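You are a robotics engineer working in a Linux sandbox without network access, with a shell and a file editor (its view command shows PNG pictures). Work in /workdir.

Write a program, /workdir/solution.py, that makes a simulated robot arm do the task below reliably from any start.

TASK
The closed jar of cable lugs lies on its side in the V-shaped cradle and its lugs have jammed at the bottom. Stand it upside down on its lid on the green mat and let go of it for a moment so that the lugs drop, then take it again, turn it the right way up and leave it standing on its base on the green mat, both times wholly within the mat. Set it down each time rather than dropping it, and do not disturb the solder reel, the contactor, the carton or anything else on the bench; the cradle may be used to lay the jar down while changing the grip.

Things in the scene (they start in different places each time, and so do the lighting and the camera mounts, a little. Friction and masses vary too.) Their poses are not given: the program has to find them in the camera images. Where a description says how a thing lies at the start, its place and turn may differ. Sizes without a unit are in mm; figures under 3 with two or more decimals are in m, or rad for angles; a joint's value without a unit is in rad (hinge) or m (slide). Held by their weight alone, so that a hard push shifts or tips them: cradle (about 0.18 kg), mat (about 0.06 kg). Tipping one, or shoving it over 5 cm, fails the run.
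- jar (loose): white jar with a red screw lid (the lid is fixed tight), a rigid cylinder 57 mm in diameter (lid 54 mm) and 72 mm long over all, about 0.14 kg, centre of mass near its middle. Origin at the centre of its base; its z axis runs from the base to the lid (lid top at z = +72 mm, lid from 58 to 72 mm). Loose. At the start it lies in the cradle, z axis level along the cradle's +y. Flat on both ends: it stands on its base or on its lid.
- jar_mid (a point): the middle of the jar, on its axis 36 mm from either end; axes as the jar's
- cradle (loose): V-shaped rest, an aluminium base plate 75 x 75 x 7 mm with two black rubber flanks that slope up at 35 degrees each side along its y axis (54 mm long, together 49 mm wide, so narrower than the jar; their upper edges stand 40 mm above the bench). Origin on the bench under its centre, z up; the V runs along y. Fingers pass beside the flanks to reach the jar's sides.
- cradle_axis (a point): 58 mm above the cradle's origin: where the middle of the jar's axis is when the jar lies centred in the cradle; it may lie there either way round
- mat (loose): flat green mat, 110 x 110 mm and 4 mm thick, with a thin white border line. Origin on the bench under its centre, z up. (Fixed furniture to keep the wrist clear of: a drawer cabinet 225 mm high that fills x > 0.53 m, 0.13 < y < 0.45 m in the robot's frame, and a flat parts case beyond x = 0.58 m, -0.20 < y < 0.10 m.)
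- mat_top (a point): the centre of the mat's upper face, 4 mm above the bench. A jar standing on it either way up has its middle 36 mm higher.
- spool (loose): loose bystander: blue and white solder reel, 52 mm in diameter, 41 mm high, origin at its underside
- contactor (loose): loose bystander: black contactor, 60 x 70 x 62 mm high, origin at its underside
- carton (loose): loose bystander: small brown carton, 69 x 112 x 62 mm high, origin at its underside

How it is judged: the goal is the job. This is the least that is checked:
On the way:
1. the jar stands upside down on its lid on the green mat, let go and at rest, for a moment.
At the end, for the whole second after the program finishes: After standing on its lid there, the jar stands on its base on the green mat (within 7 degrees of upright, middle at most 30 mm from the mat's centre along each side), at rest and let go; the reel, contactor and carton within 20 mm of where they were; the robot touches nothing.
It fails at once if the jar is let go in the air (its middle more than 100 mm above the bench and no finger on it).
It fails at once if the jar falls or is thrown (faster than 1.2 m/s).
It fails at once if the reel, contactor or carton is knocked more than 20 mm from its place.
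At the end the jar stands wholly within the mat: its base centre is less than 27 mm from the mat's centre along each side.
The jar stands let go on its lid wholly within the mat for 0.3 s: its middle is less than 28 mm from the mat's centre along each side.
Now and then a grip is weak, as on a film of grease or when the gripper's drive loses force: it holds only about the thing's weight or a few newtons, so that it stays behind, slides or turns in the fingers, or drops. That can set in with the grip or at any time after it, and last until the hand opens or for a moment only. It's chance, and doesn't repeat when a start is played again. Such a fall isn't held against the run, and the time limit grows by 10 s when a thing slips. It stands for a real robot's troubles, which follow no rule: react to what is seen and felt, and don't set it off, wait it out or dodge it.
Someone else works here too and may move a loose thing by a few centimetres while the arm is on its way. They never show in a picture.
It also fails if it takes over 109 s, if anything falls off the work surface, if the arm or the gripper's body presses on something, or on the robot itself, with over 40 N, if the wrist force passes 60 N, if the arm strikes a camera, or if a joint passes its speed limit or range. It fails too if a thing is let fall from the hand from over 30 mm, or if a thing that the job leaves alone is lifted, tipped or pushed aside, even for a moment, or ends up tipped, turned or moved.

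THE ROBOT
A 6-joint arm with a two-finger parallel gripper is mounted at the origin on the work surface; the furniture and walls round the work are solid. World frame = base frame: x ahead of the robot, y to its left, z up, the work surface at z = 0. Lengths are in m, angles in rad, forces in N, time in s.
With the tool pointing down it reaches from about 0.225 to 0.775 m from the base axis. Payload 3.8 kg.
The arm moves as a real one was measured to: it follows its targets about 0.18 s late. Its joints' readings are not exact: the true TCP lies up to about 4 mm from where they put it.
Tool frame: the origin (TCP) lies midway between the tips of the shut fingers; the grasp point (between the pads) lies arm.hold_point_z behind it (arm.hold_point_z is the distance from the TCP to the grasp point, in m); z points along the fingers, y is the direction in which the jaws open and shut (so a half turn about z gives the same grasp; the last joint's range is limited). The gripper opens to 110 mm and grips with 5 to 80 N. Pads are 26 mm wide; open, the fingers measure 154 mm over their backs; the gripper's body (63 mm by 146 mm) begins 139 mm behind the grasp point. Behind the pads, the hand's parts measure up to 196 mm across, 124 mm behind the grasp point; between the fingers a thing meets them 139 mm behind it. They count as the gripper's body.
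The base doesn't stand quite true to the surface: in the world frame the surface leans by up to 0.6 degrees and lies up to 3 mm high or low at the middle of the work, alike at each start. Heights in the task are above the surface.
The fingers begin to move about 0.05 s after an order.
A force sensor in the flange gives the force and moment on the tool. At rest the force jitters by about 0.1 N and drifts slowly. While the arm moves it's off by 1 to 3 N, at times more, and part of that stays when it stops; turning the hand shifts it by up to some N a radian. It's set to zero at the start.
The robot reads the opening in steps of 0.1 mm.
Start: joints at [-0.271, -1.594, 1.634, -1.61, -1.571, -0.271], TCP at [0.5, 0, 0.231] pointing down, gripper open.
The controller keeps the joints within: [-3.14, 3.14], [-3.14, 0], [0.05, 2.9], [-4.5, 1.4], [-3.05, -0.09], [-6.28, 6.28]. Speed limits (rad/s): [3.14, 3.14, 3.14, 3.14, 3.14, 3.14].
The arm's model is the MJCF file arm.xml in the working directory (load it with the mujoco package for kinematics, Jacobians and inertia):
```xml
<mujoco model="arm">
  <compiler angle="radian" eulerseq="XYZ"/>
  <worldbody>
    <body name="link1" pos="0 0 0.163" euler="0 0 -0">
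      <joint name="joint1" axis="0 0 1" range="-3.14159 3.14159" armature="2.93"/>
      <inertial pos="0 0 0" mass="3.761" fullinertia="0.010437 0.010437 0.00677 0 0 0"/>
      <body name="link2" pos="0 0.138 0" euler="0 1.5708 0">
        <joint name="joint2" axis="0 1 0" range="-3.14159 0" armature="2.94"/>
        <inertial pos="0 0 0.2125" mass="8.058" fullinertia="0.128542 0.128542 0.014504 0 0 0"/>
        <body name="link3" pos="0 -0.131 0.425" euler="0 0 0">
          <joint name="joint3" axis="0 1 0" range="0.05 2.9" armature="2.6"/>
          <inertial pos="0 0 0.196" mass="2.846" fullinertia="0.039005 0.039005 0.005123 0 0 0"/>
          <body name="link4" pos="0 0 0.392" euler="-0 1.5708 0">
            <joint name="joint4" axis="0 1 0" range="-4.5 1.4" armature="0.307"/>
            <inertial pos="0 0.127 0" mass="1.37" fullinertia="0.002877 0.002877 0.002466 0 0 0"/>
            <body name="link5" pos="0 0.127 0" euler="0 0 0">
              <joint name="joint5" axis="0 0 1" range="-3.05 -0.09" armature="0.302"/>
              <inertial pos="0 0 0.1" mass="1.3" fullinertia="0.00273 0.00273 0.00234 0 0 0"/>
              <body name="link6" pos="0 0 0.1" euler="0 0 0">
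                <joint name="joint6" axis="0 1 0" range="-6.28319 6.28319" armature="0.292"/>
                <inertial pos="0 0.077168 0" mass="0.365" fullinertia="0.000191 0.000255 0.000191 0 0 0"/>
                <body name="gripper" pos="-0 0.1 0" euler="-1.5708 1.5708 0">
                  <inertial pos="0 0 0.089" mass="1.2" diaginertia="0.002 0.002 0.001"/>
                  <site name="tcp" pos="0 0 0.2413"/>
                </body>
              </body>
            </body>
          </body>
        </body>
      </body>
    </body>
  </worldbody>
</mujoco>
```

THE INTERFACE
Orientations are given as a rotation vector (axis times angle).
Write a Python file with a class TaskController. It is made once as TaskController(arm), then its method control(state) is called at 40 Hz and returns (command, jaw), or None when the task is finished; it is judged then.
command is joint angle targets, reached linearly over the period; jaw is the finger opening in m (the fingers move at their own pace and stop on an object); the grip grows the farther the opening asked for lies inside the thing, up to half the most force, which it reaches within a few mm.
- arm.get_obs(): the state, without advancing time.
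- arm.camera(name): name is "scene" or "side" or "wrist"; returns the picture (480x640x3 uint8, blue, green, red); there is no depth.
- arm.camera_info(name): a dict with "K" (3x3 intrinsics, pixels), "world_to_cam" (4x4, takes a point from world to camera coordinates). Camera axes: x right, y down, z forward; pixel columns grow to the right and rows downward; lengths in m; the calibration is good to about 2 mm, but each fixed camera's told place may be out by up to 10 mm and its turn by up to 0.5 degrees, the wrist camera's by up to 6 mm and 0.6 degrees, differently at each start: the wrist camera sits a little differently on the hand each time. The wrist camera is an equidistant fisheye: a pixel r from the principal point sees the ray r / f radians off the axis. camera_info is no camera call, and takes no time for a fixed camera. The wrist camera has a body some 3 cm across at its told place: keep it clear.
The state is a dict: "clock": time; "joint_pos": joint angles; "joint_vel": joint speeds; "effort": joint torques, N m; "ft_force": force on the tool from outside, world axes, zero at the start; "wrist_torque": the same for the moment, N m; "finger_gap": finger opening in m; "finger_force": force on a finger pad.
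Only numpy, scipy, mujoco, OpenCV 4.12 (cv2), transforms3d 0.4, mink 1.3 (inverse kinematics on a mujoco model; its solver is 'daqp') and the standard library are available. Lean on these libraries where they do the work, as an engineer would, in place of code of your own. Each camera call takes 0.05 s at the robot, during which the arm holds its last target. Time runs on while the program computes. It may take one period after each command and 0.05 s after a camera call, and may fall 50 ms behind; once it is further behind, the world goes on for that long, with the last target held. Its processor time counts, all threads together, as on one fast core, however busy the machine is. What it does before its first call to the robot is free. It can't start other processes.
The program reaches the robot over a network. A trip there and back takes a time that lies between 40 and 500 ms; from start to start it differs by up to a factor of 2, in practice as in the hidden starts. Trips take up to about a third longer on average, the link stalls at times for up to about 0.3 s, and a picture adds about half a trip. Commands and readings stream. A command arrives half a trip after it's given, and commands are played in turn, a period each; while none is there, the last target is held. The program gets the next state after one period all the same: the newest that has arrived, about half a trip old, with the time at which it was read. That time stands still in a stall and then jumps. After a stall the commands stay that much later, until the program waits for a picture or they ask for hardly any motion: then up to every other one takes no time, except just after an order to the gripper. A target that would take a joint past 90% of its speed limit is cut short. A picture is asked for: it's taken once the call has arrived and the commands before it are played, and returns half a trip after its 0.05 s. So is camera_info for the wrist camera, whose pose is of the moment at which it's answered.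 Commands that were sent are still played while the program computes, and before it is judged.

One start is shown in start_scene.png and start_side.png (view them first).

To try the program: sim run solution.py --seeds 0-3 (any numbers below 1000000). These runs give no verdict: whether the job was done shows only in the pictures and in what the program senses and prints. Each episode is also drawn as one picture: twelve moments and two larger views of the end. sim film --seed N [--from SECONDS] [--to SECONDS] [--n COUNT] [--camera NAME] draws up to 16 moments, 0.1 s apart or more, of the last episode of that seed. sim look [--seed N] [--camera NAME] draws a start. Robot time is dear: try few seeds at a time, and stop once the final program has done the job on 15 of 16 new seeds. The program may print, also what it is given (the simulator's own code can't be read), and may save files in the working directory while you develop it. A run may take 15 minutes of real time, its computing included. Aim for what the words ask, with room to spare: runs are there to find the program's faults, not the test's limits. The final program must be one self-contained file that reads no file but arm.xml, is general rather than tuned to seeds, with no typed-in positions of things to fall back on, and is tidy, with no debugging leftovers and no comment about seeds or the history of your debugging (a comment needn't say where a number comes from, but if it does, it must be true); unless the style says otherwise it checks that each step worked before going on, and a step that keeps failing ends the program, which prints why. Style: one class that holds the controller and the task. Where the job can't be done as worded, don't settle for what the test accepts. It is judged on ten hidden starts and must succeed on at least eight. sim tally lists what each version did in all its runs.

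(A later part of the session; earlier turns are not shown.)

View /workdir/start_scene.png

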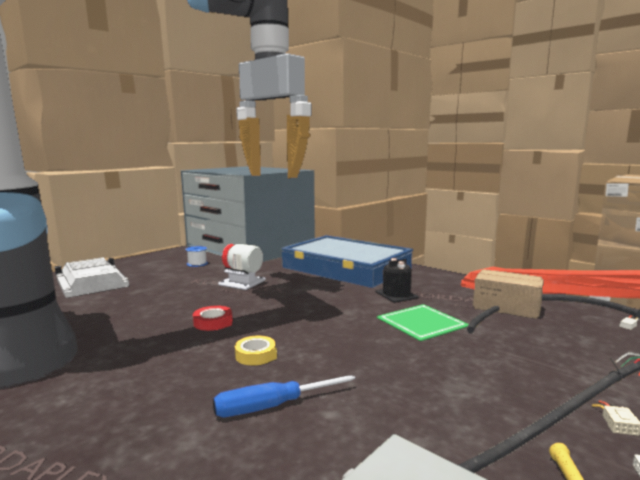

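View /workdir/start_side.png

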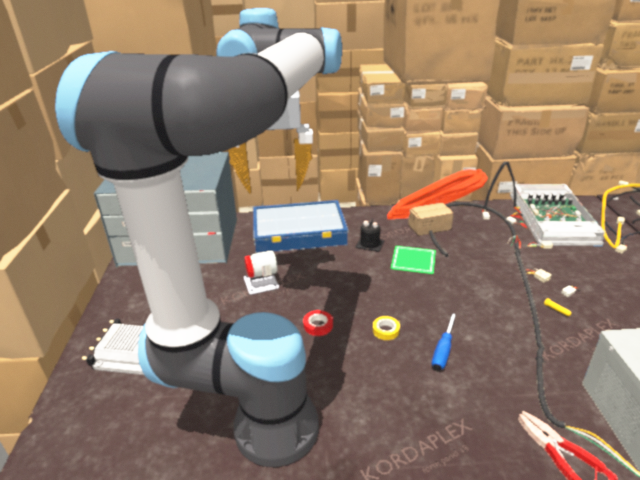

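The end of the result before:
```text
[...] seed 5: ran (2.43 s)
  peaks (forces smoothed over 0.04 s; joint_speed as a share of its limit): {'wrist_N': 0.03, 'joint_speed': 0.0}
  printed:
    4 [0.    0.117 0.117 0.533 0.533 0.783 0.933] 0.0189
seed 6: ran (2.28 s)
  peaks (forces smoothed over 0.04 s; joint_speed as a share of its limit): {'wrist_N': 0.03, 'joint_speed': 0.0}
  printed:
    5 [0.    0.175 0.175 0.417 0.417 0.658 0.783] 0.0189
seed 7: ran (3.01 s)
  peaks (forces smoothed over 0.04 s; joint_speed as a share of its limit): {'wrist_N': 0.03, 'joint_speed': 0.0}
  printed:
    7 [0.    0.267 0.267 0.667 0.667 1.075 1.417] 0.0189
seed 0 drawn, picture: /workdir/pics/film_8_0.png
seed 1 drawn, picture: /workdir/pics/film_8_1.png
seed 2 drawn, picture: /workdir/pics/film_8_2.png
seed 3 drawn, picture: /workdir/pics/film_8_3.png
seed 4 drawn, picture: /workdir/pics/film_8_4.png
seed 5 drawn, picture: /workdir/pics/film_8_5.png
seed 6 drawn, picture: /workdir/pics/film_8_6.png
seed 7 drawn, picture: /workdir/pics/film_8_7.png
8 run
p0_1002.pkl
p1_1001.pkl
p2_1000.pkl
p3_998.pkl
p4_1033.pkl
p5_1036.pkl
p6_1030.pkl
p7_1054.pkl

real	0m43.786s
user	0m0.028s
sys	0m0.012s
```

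```bash
cd /workdir; cat > kin.py <<'E'
import mujoco,numpy as np
m=mujoco.MjModel.from_xml_path('/workdir/arm.xml');d=mujoco.MjData(m)
def fk(q):
    d.qpos[:]=q;mujoco.mj_kinematics(m,d);T=np.eye(4);T[:3,:3]=d.site_xmat[0].reshape(3,3);T[:3,3]=d.site_xpos[0];return T
def proj(P,info,fish):
    W=info['world_to_cam'];K=info['K'];c=P@W[:3,:3].T+W[:3,3]
    if fish:
        r=np.hypot(c[...,0],c[...,1])+1e-12;s=np.arctan2(r,c[...,2])/r
    else: s=1/c[...,2]
    return np.stack([K[0,0]*c[...,0]*s+K[0,2],K[1,1]*c[...,1]*s+K[1,2]],-1)
E
python -c "
import pickle,glob,cv2,numpy as np
from kin import *
np.set_printoptions(precision=4,suppress=True)
W=[];O=[]
for f in sorted(glob.glob('data/p*')):
    D=pickle.load(open(f,'rb'));T=fk(D['st']['joint_pos'])
    C=np.linalg.inv(T)@np.linalg.inv(D['wrist_i']['world_to_cam']);print(C[:3].ravel(),D['wrist_i']['K'][[0,0,1],[0,2,2]],np.linalg.inv(D['scene_i']['world_to_cam'])[:3,3],np.linalg.inv(D['side_i']['world_to_cam'])[:3,3])
    W.append(D['wrist'])
    X,Y=np.meshgrid(np.arange(.75,.11,-.00133)[:480],np.arange(.35,-.6,-.00133)[:640],indexing='ij')
    uv=proj(np.stack([X,Y,0*X],-1),D['side_i'],0).astype(np.float32)
    o=cv2.remap(D['side'],uv[...,0],uv[...,1],1)
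    for x in np.arange(.2,.75,.1): cv2.line(o,(0,int((.75-x)/.00133)),(640,int((.75-x)/.00133)),(255,255,0),1);cv2.putText(o,'%.1f'%x,(0,int((.75-x)/.00133)),0,.5,(0,255,255))
    for y in np.arange(-.4,.35,.1): cv2.line(o,(int((.35-y)/.00133),0),(int((.35-y)/.00133),480),(255,255,0),1);cv2.putText(o,'%.1f'%y,(int((.35-y)/.00133),470),0,.5,(0,255,255))
    O.append(o)
print(T)
cv2.imwrite('m.png',np.vstack([np.hstack(W[0:3]),np.hstack(W[3:6]),np.hstack(W[6:8]+[W[0]*0])]))
W=O
cv2.imwrite('m2.png',np.vstack([np.hstack(W[0:3]),np.hstack(W[3:6]),np.hstack(W[6:8]+[W[0]*0])]))
"
```

View /workdir/m.png

View /workdir/m2.png

```text
[ 0.0003  0.9802  0.1979 -0.0657 -1.      0.0002  0.0008  0.0022  0.0008
 -0.1979  0.9802 -0.2211] [374.6408 320.312  242.4988] [-0.1405 -0.722   0.2961] [-0.5762 -0.0604  0.799 ]
[ 0.0003  0.9802  0.1979 -0.0657 -1.      0.0002  0.0008  0.0022  0.0008
 -0.1979  0.9802 -0.2211] [374.6408 320.312  242.4988] [-0.1167 -0.7054  0.2901] [-0.5824 -0.0578  0.8033]
[ 0.0003  0.9802  0.1979 -0.0657 -1.      0.0002  0.0008  0.0022  0.0008
 -0.1979  0.9802 -0.2211] [374.6408 320.312  242.4988] [-0.1296 -0.7094  0.3006] [-0.6006 -0.061   0.7966]
[ 0.0003  0.9802  0.1979 -0.0657 -1.      0.0002  0.0008  0.0022  0.0008
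 -0.1979  0.9802 -0.2211] [374.6408 320.312  242.4988] [-0.1346 -0.7249  0.2914] [-0.6003 -0.0623  0.7798]
[ 0.0004  0.9802  0.1979 -0.0657 -1.      0.0002  0.0008  0.0022  0.0008
 -0.1979  0.9802 -0.2211] [374.6408 320.312  242.4988] [-0.1258 -0.6947  0.291 ] [-0.5737 -0.0684  0.7913]
[ 0.0003  0.9802  0.1979 -0.0657 -1.      0.0002  0.0008  0.0022  0.0008
 -0.1979  0.9802 -0.2211] [374.6408 320.312  242.4988] [-0.1158 -0.6937  0.3161] [-0.5988 -0.0637  0.8071]
[ 0.0003  0.9802  0.1979 -0.0657 -1.      0.0002  0.0008  0.0022  0.0008
 -0.1979  0.9802 -0.2211] [374.6408 320.312  242.4988] [-0.1235 -0.6999  0.3154] [-0.5935 -0.0579  0.8041]
[ 0.0003  0.9802  0.1979 -0.0657 -1.      0.0002  0.0008  0.0022  0.0008
 -0.1979  0.9802 -0.2211] [374.6408 320.312  242.4988] [-0.1497 -0.7149  0.286 ] [-0.5995 -0.0791  0.7764]
[[-1.      0.     -0.      0.5   ]
 [ 0.      1.      0.      0.    ]
 [ 0.      0.     -1.      0.2311]
 [ 0.      0.      0.      1.    ]]
```

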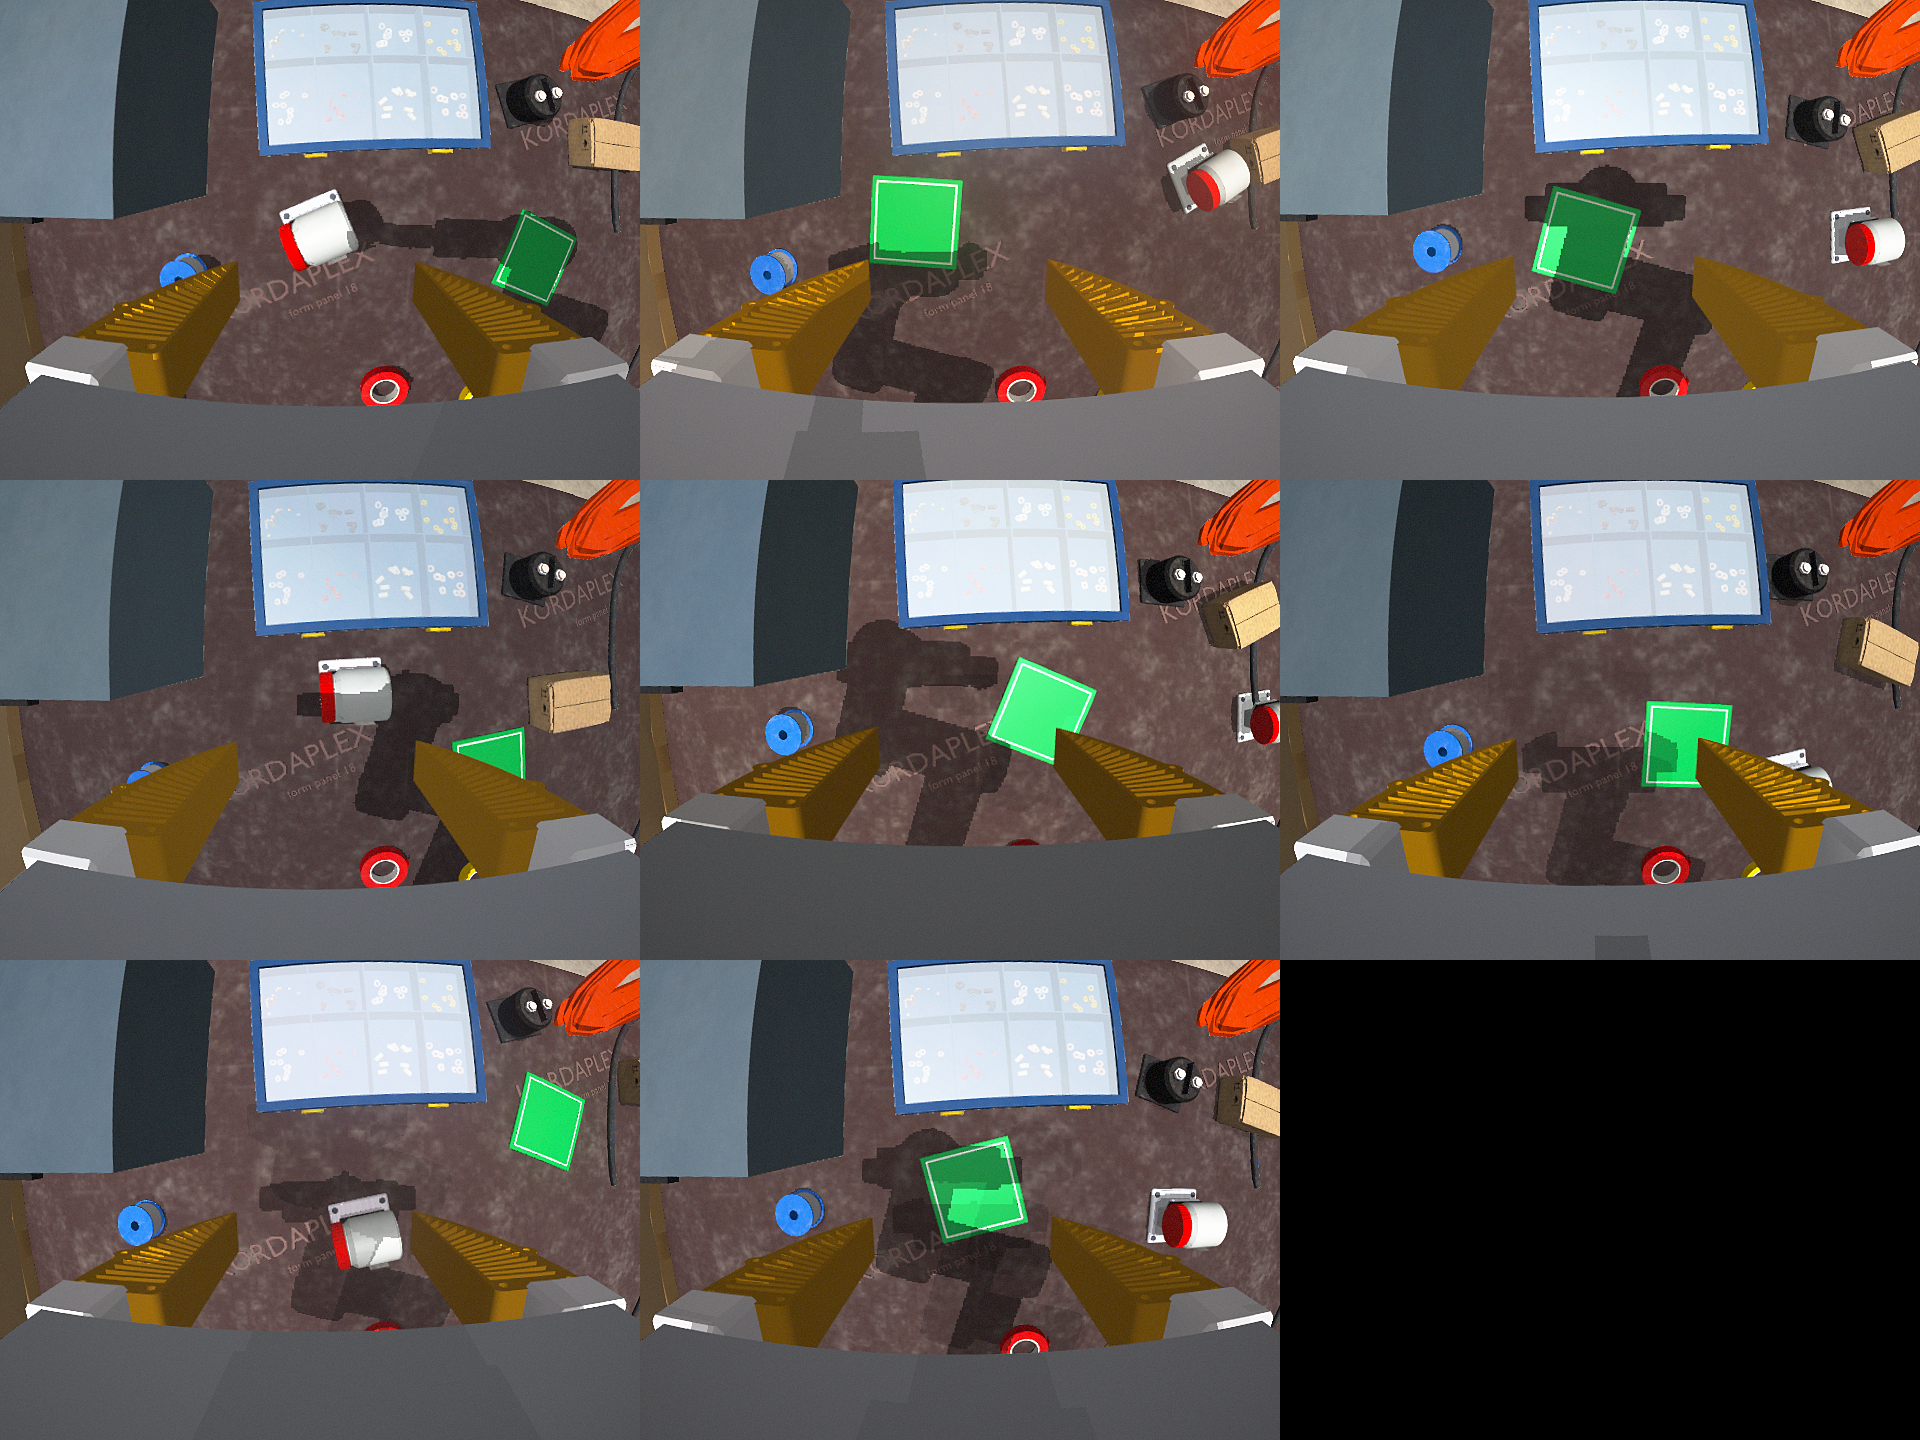

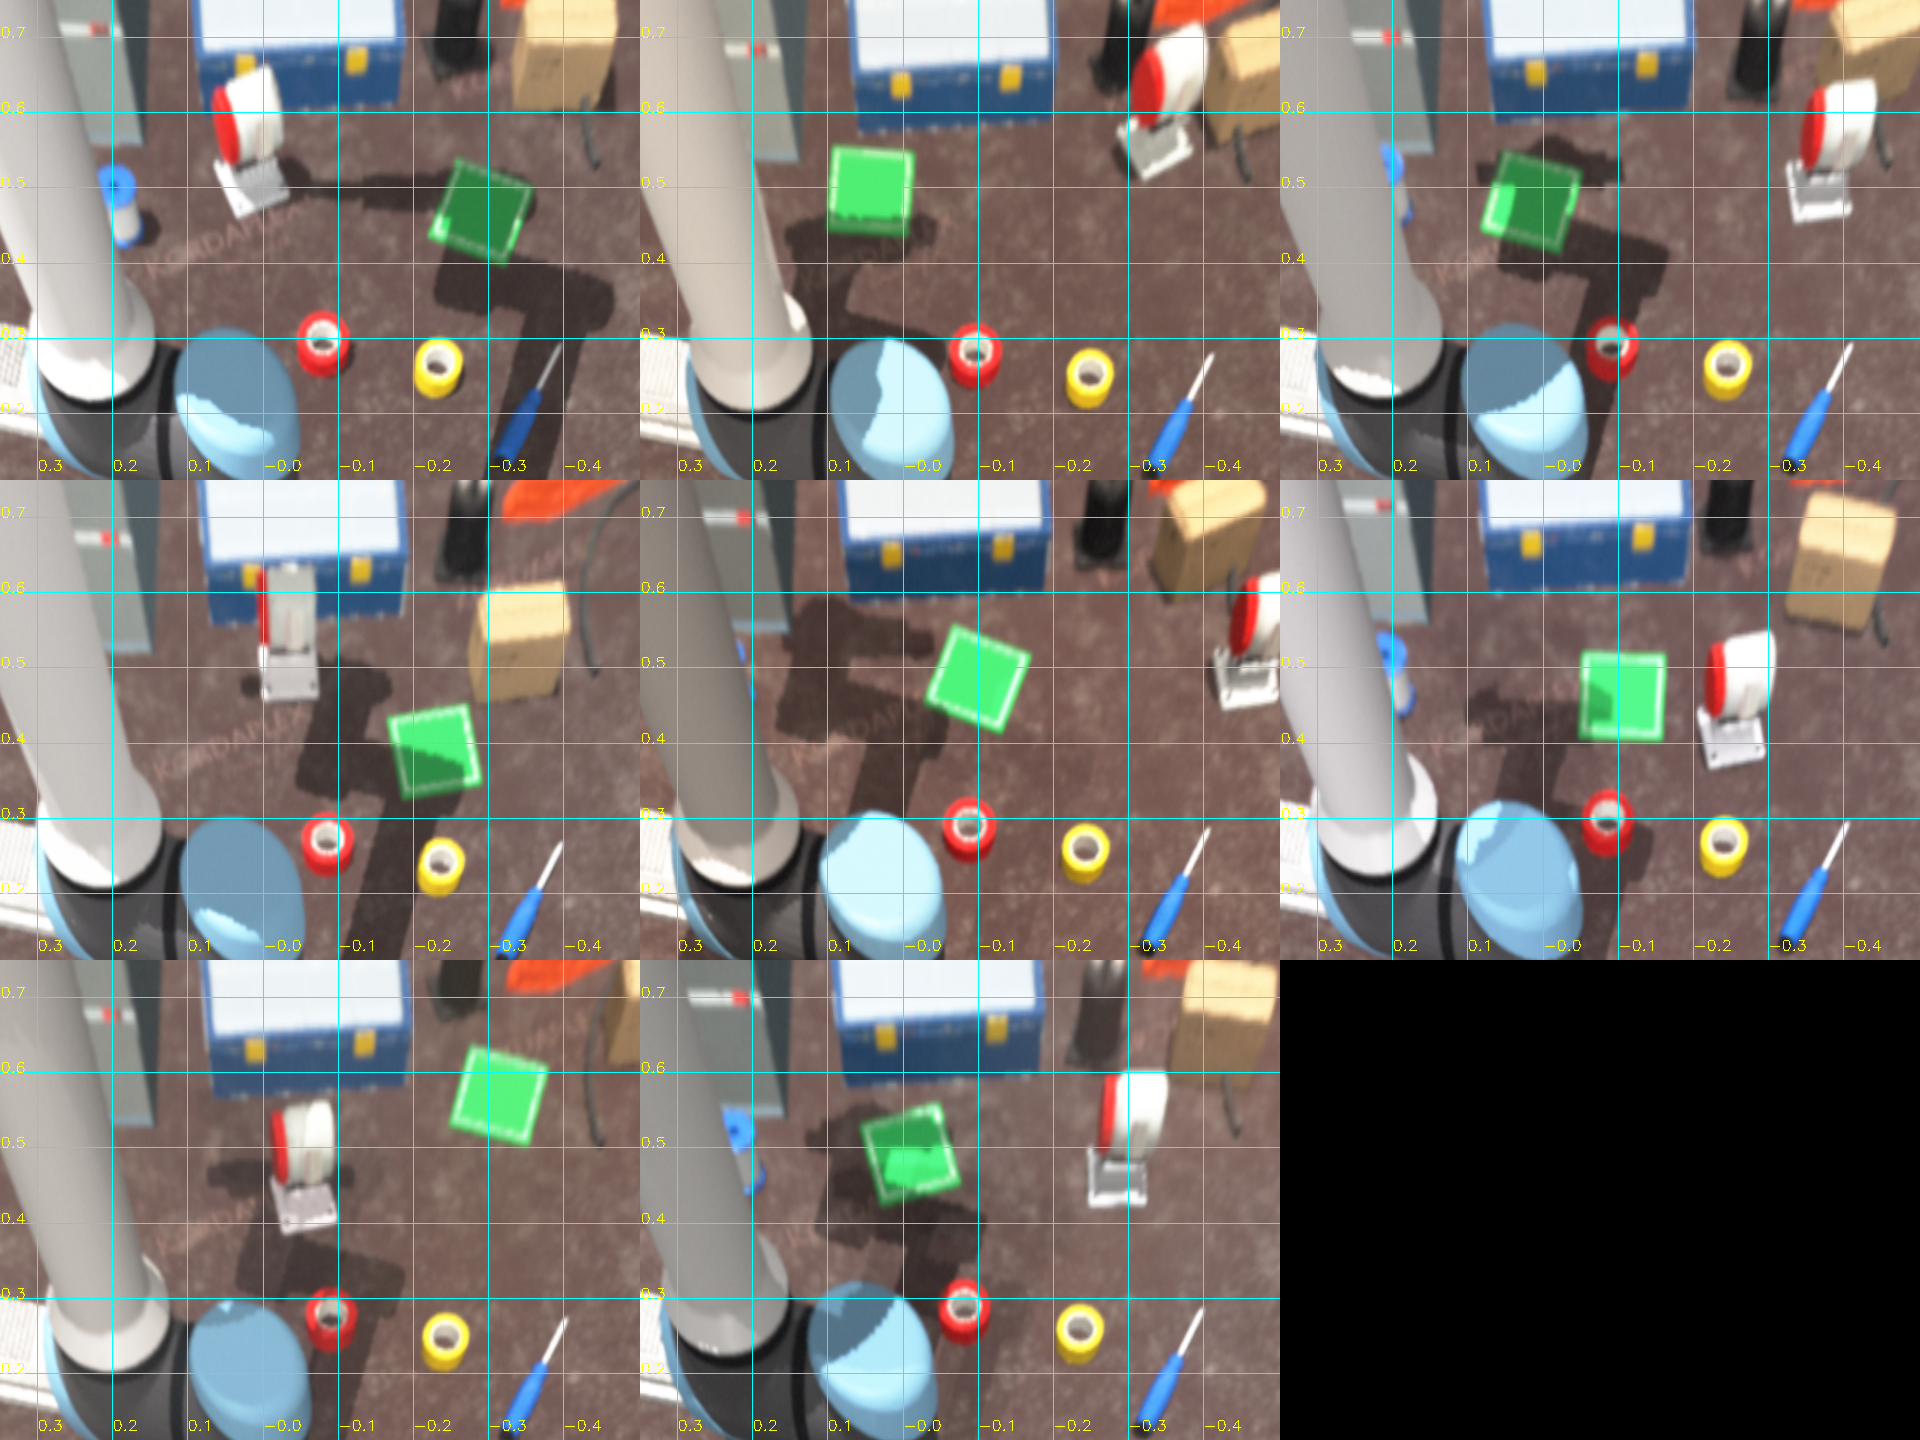

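```bash
cd /workdir; cat > z.py <<'E'
import pickle,glob,cv2,numpy as np
from kin import *
Ds=[pickle.load(open(f,'rb')) for f in sorted(glob.glob('data/p*'))]
def crop(im,x,y,w=80,s=6): return cv2.resize(im[y-w//2:y+w//2,x-w//2:x+w//2],None,fx=s,fy=s,interpolation=cv2.INTER_CUBIC)
r1=[crop(Ds[0]['wrist'],318,230,120,4),crop(Ds[1]['wrist'],570,180,120,4),crop(Ds[3]['wrist'],352,210,120,4),crop(Ds[6]['wrist'],365,272,120,4)]
r2=[]
for k in (0,4):
    D=Ds[k];T=fk(D['st']['joint_pos'])
    P=np.array([[x,y,z] for x in (-.013,.013) for y in (-.055,.055) for z in (0,-.04,-.08)])
    uv=proj(P@T[:3,:3].T+T[:3,3],D['wrist_i'],1)
    for cx in (220,430):
        c=crop(D['wrist'],cx,290,120,4)
        for u in uv: cv2.circle(c,(int((u[0]-cx+60.5)*4),int((u[1]-290+60.5)*4)),3,(255,255,0),-1)
        r2.append(c)
im=cv2.imread('start_scene.png')
r3=[crop(im,275,100,160,3),crop(Ds[4]['scene'],475,310,120,4),crop(Ds[1]['wrist'],540,110,160,3),crop(Ds[2]['wrist'],540,110,160,3)]
cv2.imwrite('m.png',np.vstack([np.hstack(r) for r in (r1,r2,r3)]))
E
python z.py; mkdir -p looks; time (for s in $(seq 20 49); do p=$(sim look --seed $s --camera wrist | awk '{print $2}'); cp $p looks/w$s.png; done); python -c "
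import cv2,numpy as np
im=[cv2.resize(cv2.imread(f'/workdir/looks/w{i}.png')[:400],None,fx=.6,fy=.6,interpolation=cv2.INTER_AREA) for i in range(20,50)]
cv2.imwrite('/workdir/m2.png',np.vstack([np.hstack(im[i:i+5]) for i in range(0,30,5)]))"
```

View /workdir/m.png

View /workdir/m2.png

```text

real	1m52.157s
user	0m1.110s
sys	0m0.420s
```

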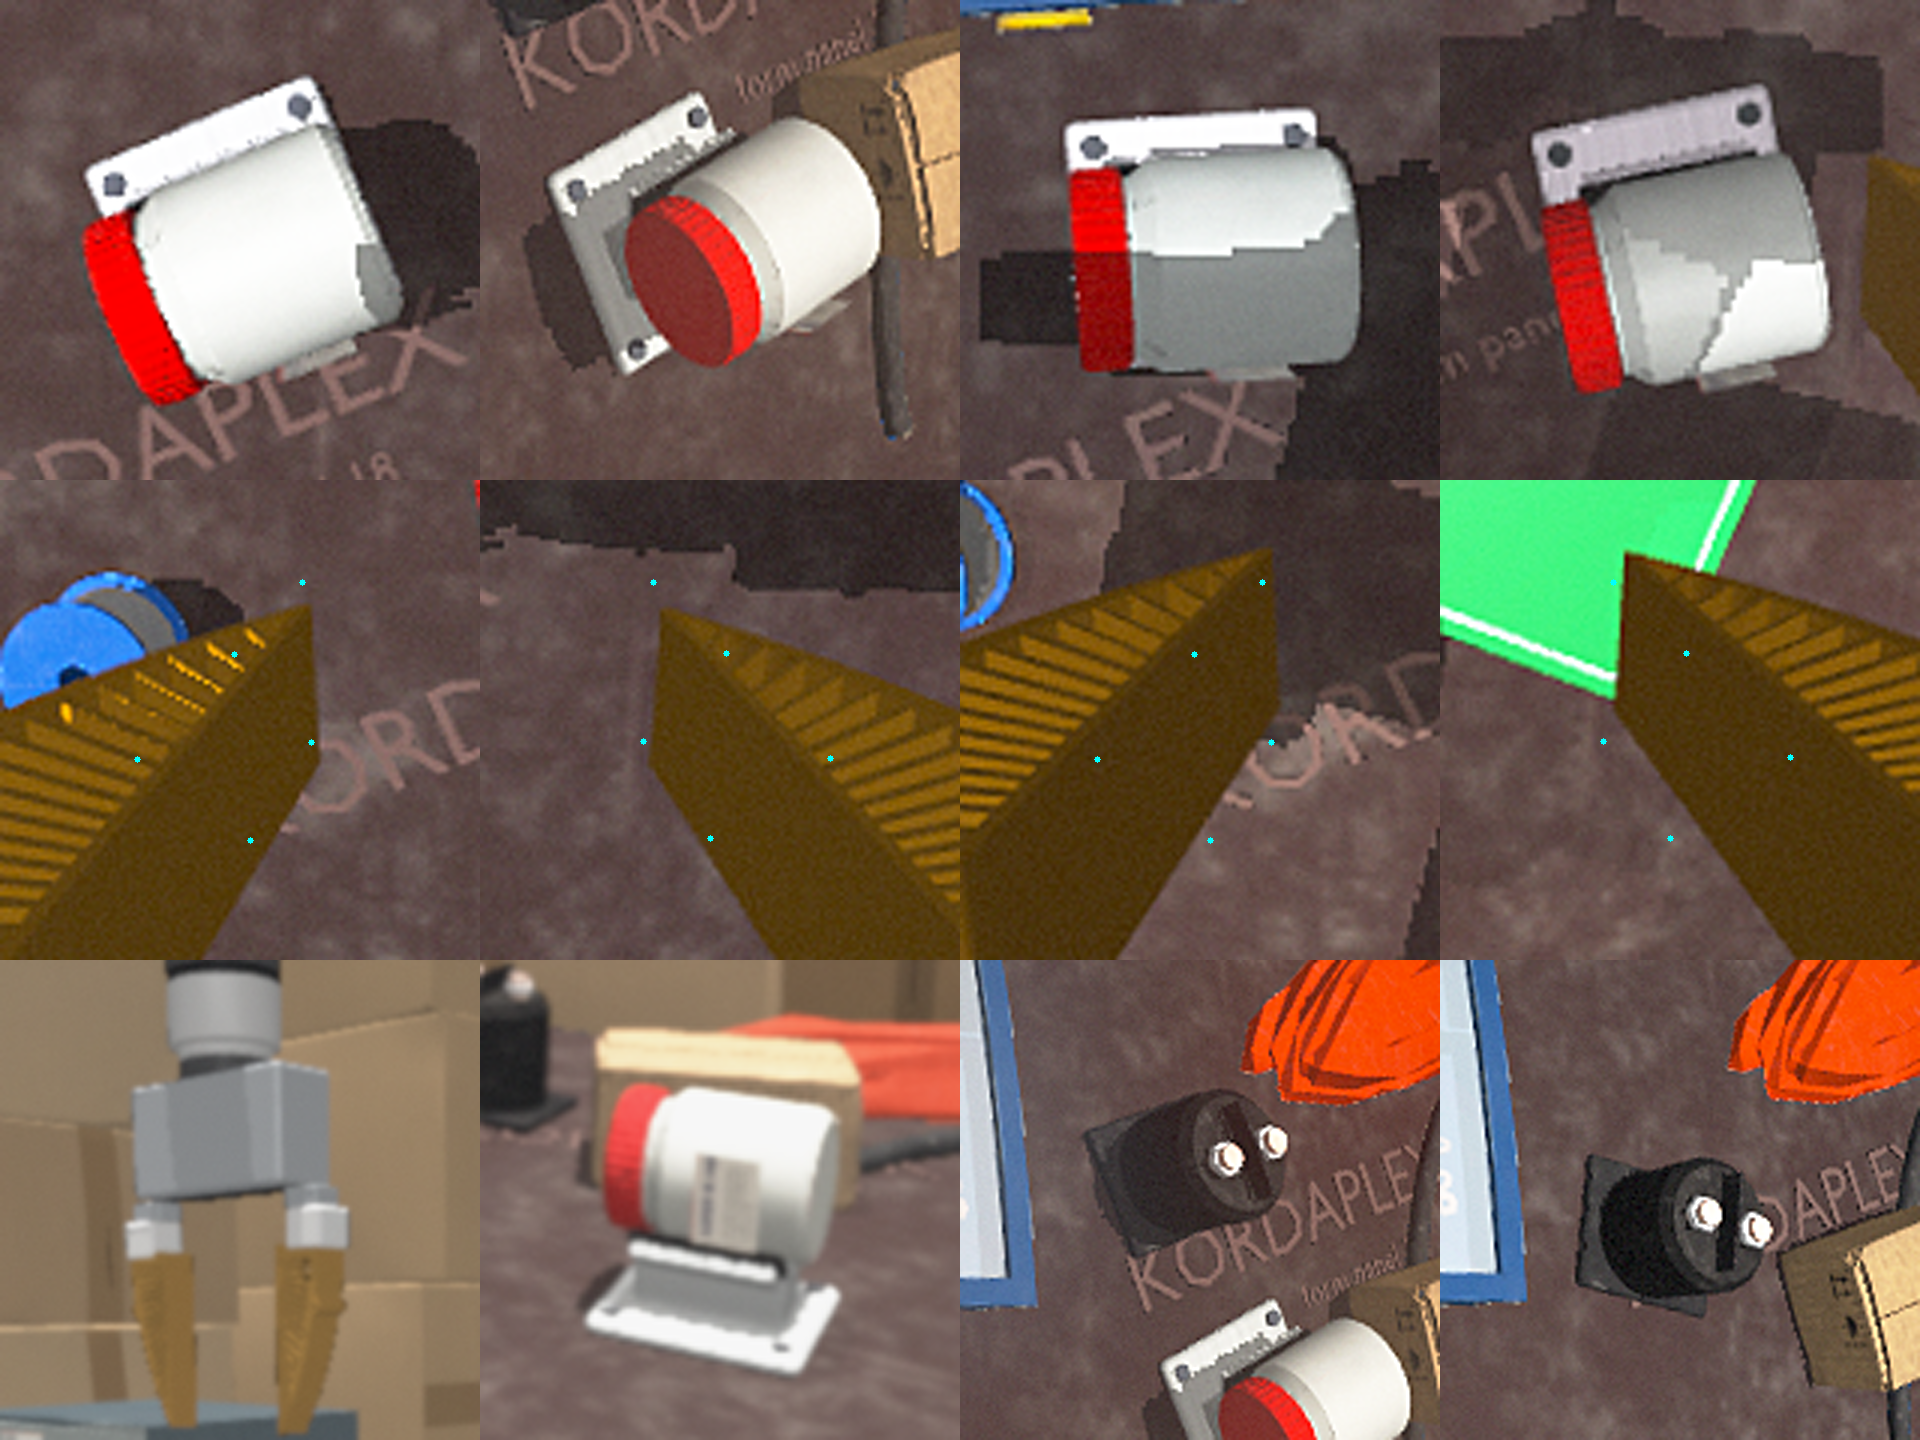

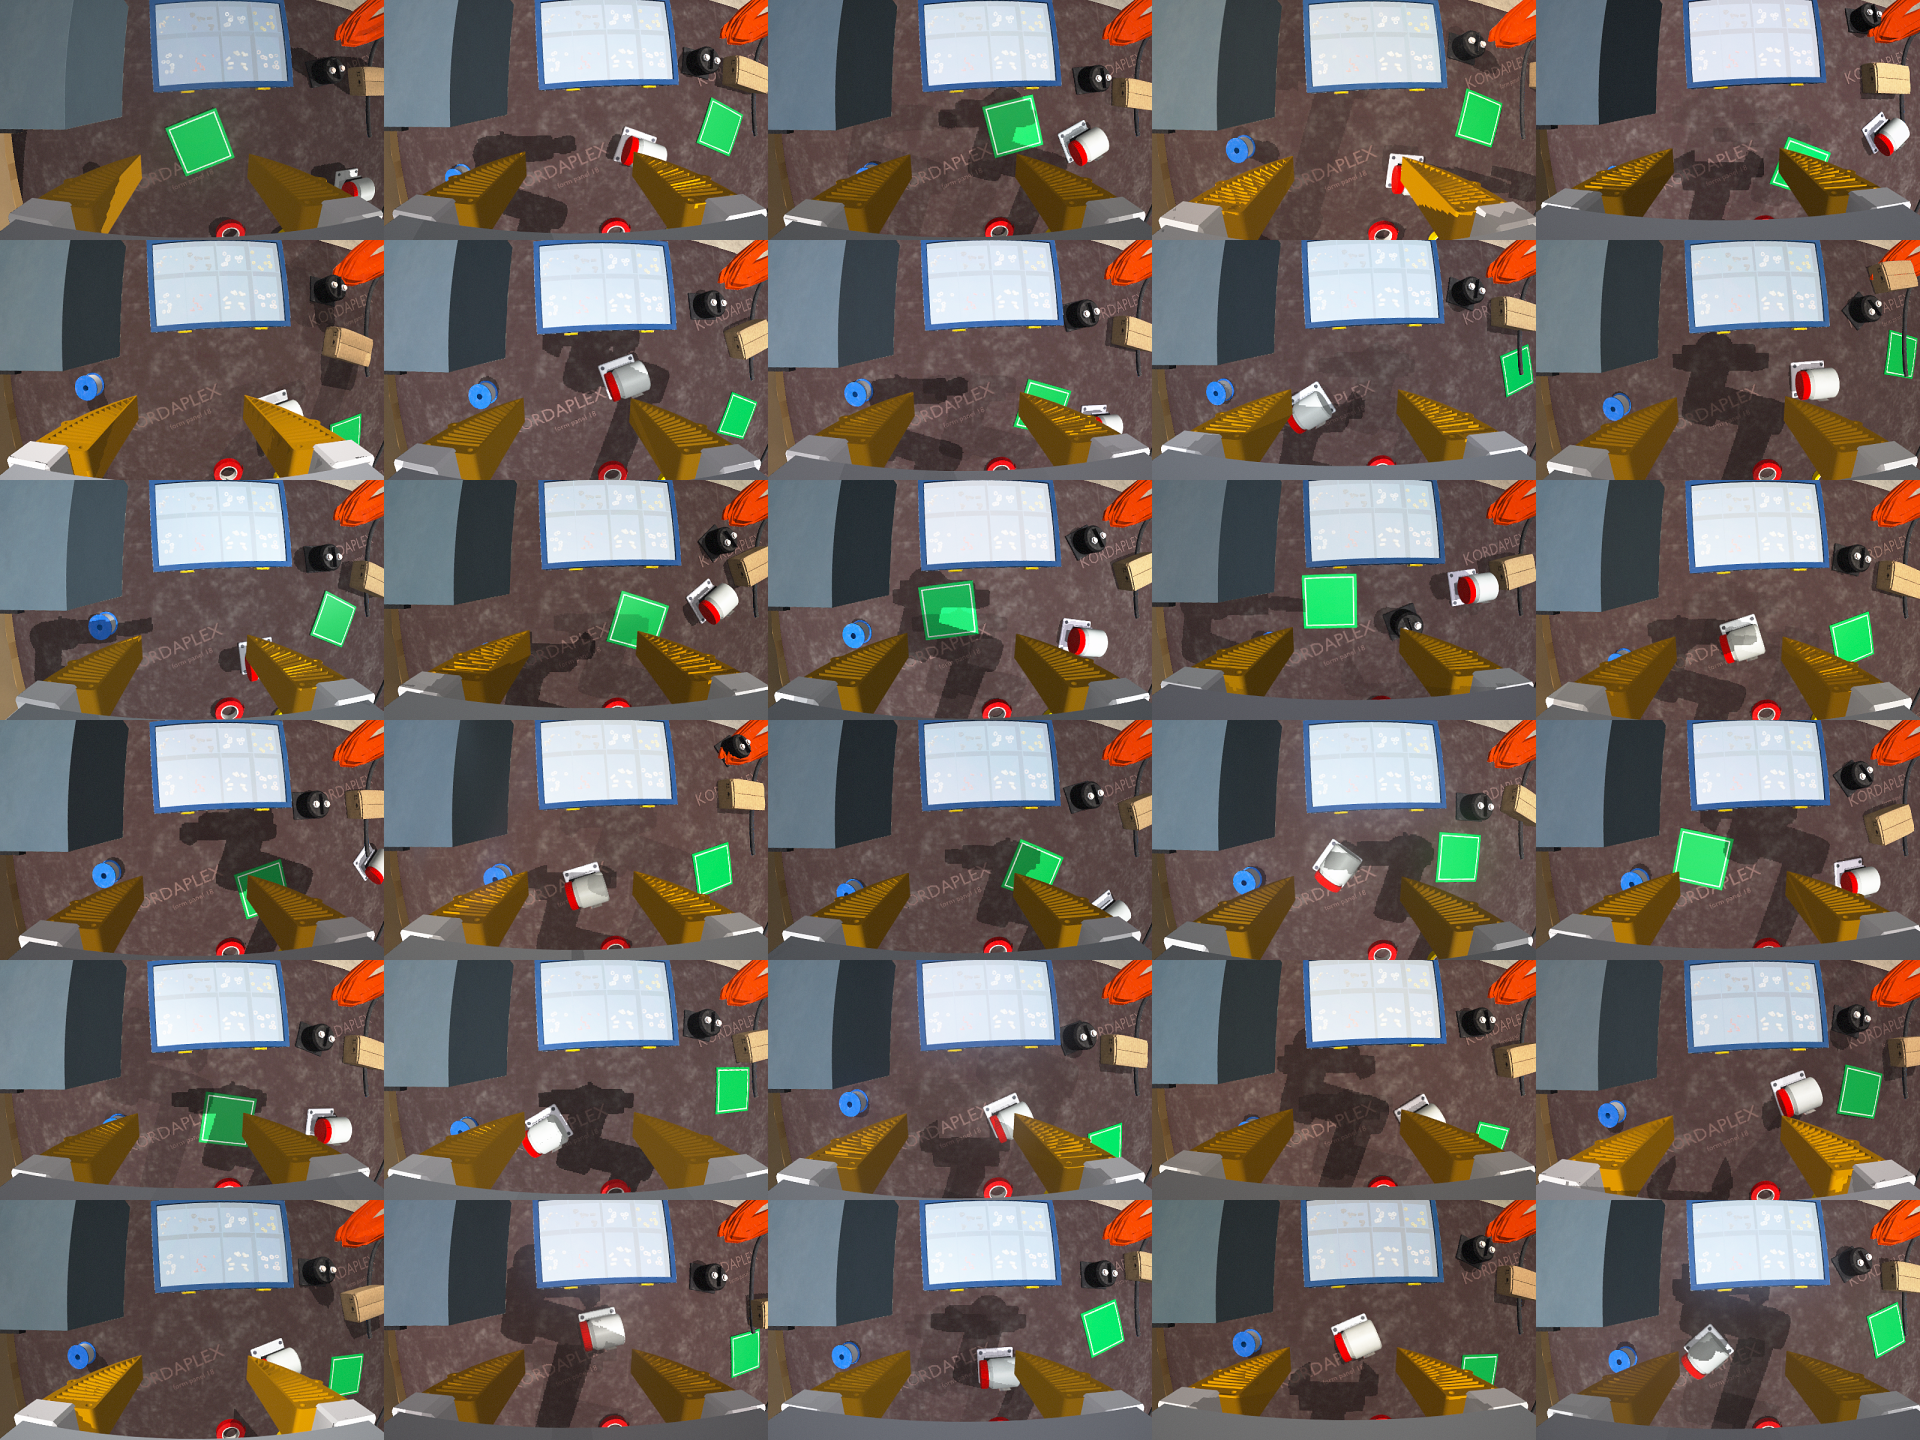

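```bash
cd /workdir; cat > z.py <<'E'
import pickle,glob,cv2,numpy as np
Ds=[pickle.load(open(f,'rb')) for f in sorted(glob.glob('data/p*'))]
ims=[D['wrist'] for D in Ds]+[cv2.imread(f'looks/w{i}.png') for i in (20,23,36,38,49,33,25)]
out=[]
for im in ims:
    f=cv2.GaussianBlur(im.astype(np.float32),(0,0),1.2);b,g,r=cv2.split(f)
    rg=(r-g)/(r+g+10);gb=(g-b)/(g+b+10)
    s=(slice(160,330),slice(240,600))
    m=(rg[s]>.03)&(rg[s]<.2)&(abs(gb[s])<.1)
    print(np.percentile(rg[s][m],[2,50,98]).round(3),np.percentile(gb[s][m],[2,50,98]).round(3),np.percentile(g[s][m],[2,50,98]).round(),'body',f[440:470,100:540].mean((0,1)).round())
    out.append(cv2.applyColorMap(np.clip((rg+.08)/.28*255,0,255).astype(np.uint8),cv2.COLORMAP_TURBO)[:400])
cv2.imwrite('m.png',np.vstack([np.hstack(out[i:i+3]) for i in range(0,15,3)]))
im=Ds[3]['wrist'];print(im[222,312:398:3]);print(im[180:250:3,360])
E
python z.py
```

View /workdir/m.png

```text
[0.073 0.109 0.127] [-0.001  0.014  0.025] [38. 72. 99.] body [92. 88. 87.]
[0.048 0.113 0.139] [0.008 0.032 0.07 ] [47. 76. 98.] body [113. 111. 114.]
[0.067 0.101 0.125] [0.003 0.019 0.03 ] [ 38.  79. 105.] body [109. 106. 104.]
[0.063 0.096 0.115] [-0.011  0.004  0.016] [35. 66. 92.] body [105.  99.  96.]
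[0.083 0.116 0.139] [0.009 0.026 0.038] [ 44.  77. 102.] body [77. 76. 75.]
[0.072 0.106 0.126] [0.002 0.012 0.024] [42. 68. 92.] body [99. 95. 93.]
[0.067 0.106 0.129] [-0.012  0.01   0.035] [ 47.  77. 105.] body [89. 85. 83.]
[0.074 0.109 0.135] [-0.003  0.013  0.027] [32. 72. 94.] body [84. 81. 81.]
[0.052 0.092 0.118] [0.004 0.019 0.048] [38. 65. 84.] body [92. 89. 88.]
[0.086 0.121 0.143] [0.018 0.033 0.044] [ 52.  75. 102.] body [125. 126. 129.]
[0.082 0.121 0.14 ] [0.015 0.027 0.04 ] [ 50.  77. 102.] body [102. 102. 102.]
[0.044 0.084 0.118] [-0.014  0.017  0.06 ] [ 50.  87. 115.] body [82. 79. 77.]
[0.039 0.089 0.115] [-0.043  0.012  0.028] [ 48.  78. 103.] body [92. 87. 86.]
[0.06  0.106 0.126] [-0.004  0.008  0.019] [ 46.  72. 103.] body [94. 88. 87.]
[0.079 0.111 0.128] [0.008 0.023 0.038] [40. 72. 98.] body [178. 173. 172.]
[[ 40  34  46]
 [ 33  34  41]
 [ 38  35  43]
 [ 17  11 130]
 [ 12  18 150]
 [  0  10 147]
 [ 21  19 152]
 [  2  11 144]
 [139 139 131]
 [133 134 132]
 [132 132 128]
 [139 141 135]
 [135 138 132]
 [134 135 134]
 [132 134 133]
 [136 136 133]
 [137 137 134]
 [137 137 132]
 [136 138 134]
 [139 139 139]
 [137 137 132]
 [137 140 136]
 [133 135 130]
 [135 137 133]
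 [137 138 135]
 [135 135 134]
 [134 132 129]
 [ 46  48  53]
 [ 48  49  49]]
[[255 255 255]
 [254 253 253]
 [138 134 135]
 [159 159 154]
 [188 191 184]
 [212 217 211]
 [222 227 222]
 [229 231 227]
 [234 234 232]
 [238 240 235]
 [249 250 248]
 [131 129 127]
 [144 143 138]
 [138 137 136]
 [137 137 134]
 [133 135 130]
 [133 135 130]
 [128 131 127]
 [132 131 126]
 [131 131 128]
 [121 122 119]
 [128 132 132]
 [ 88  91 116]
 [102 105 134]]
```

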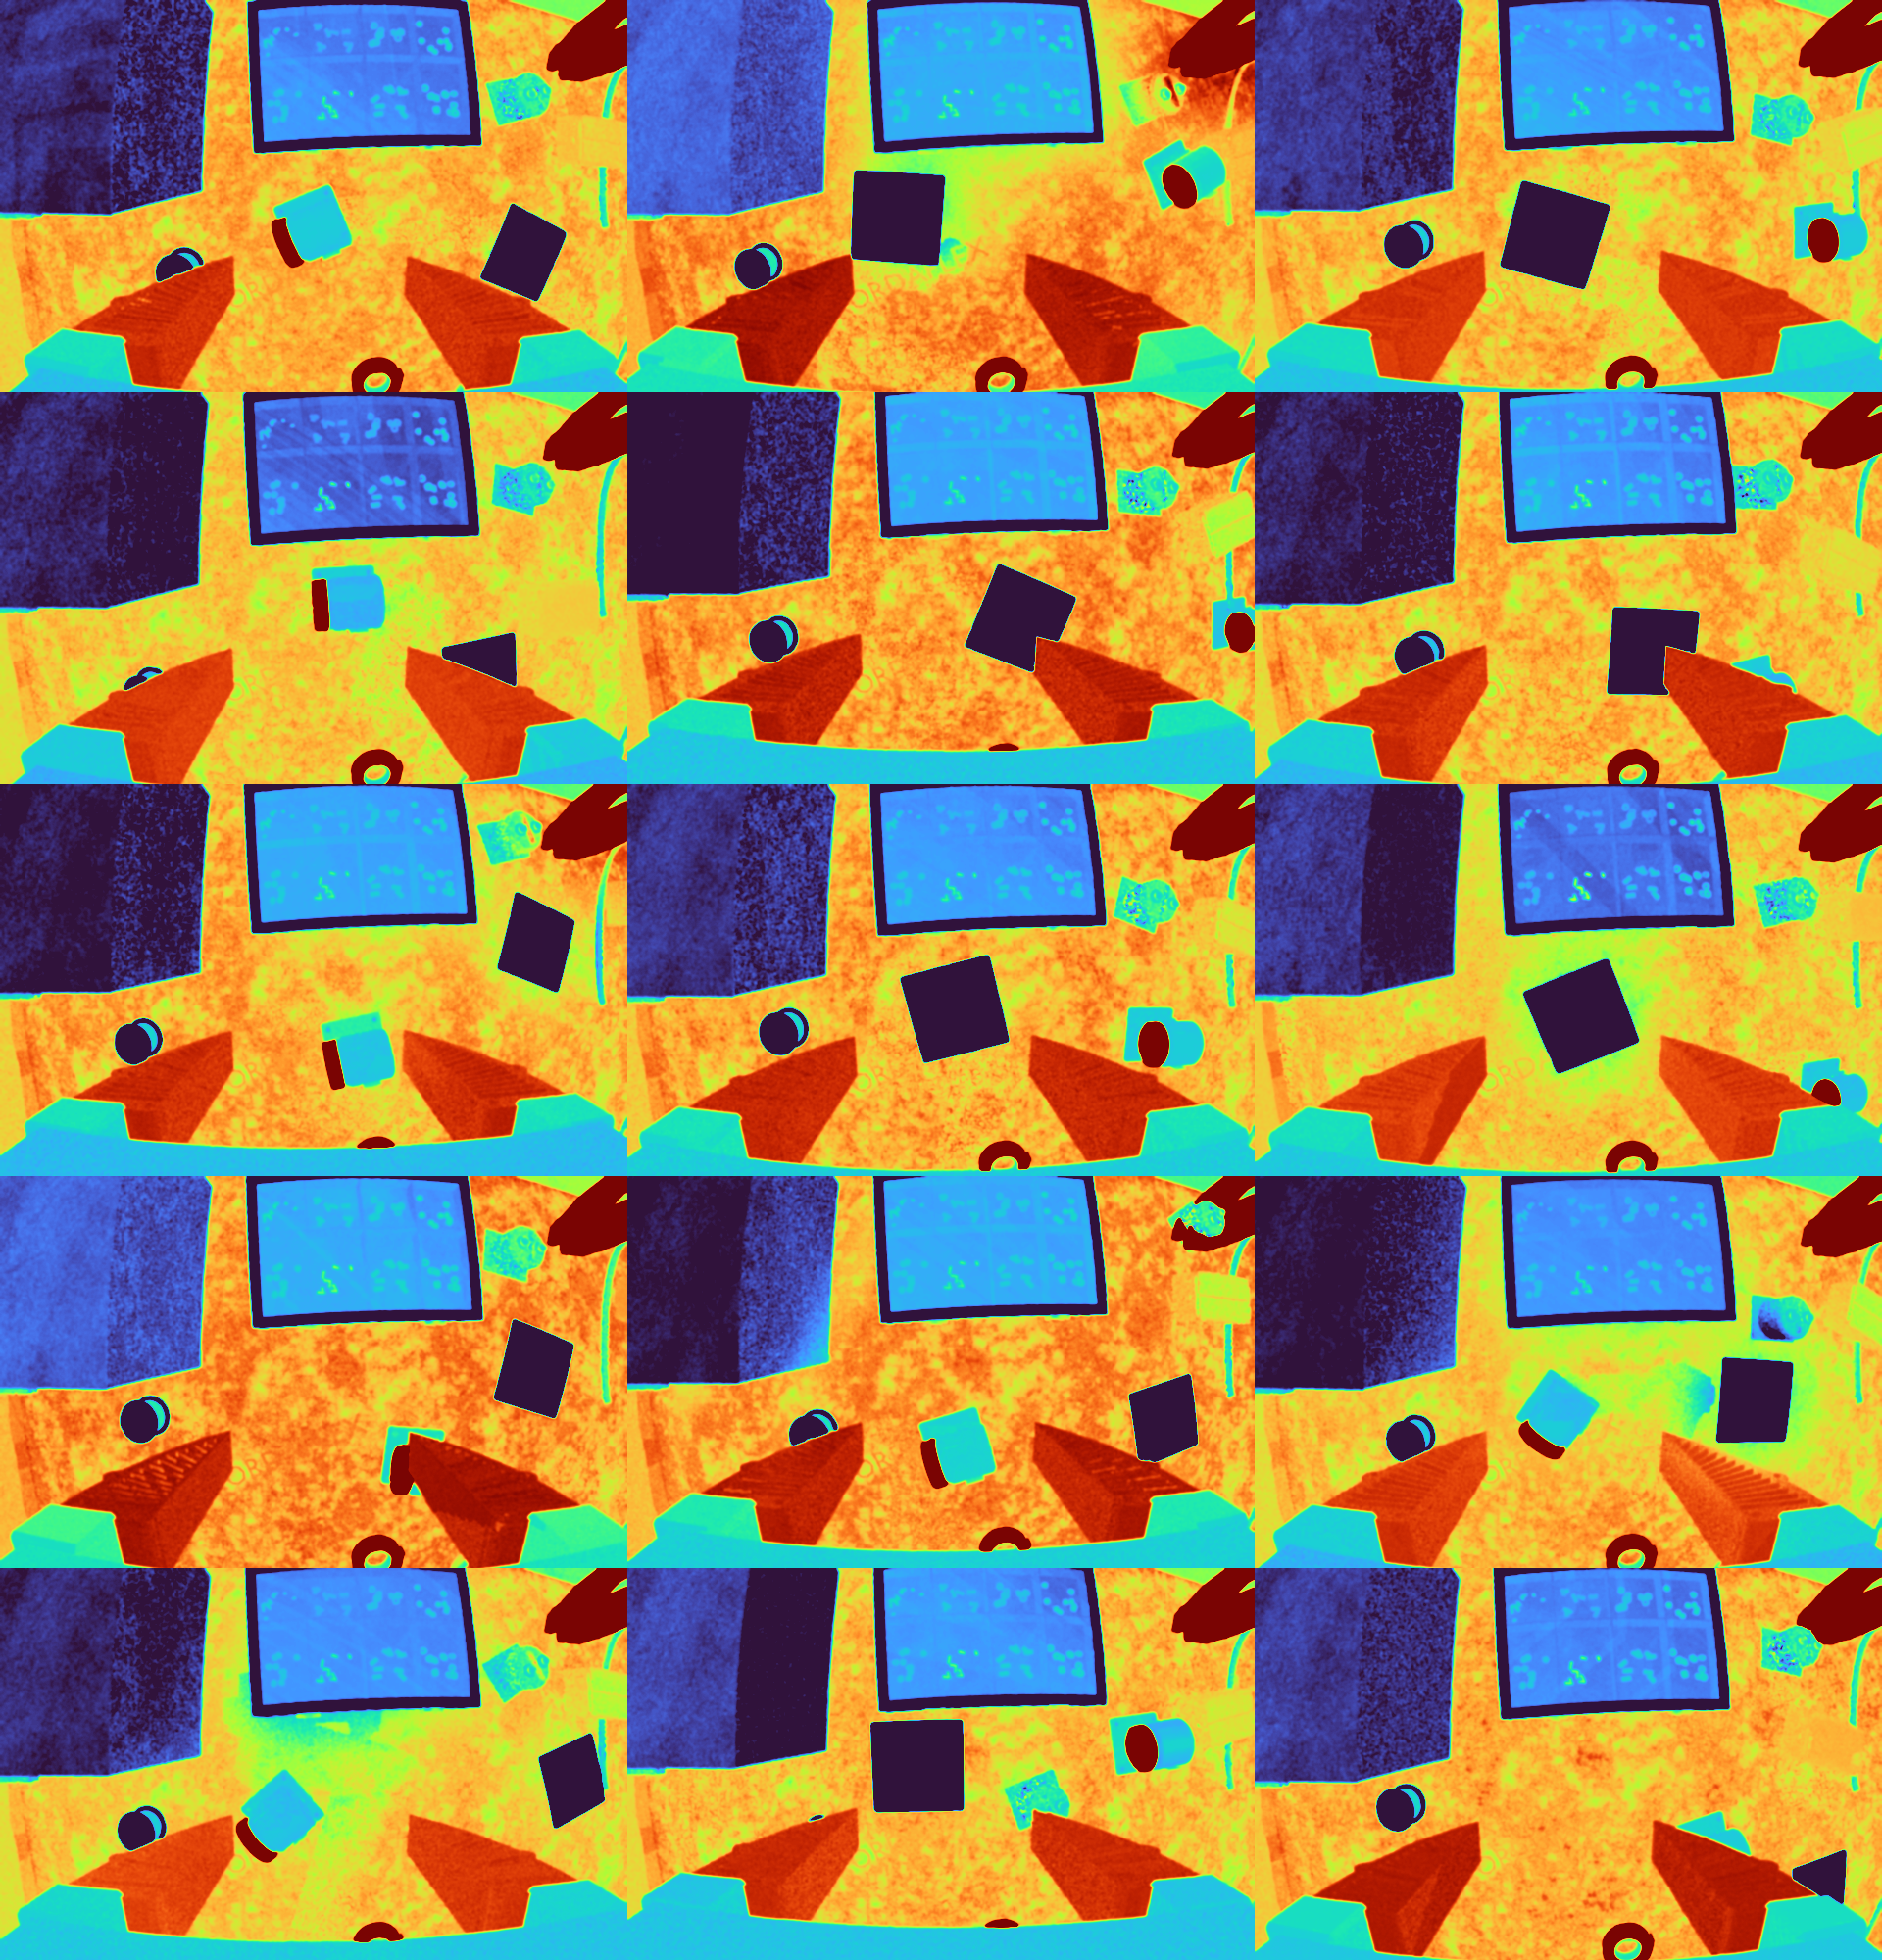

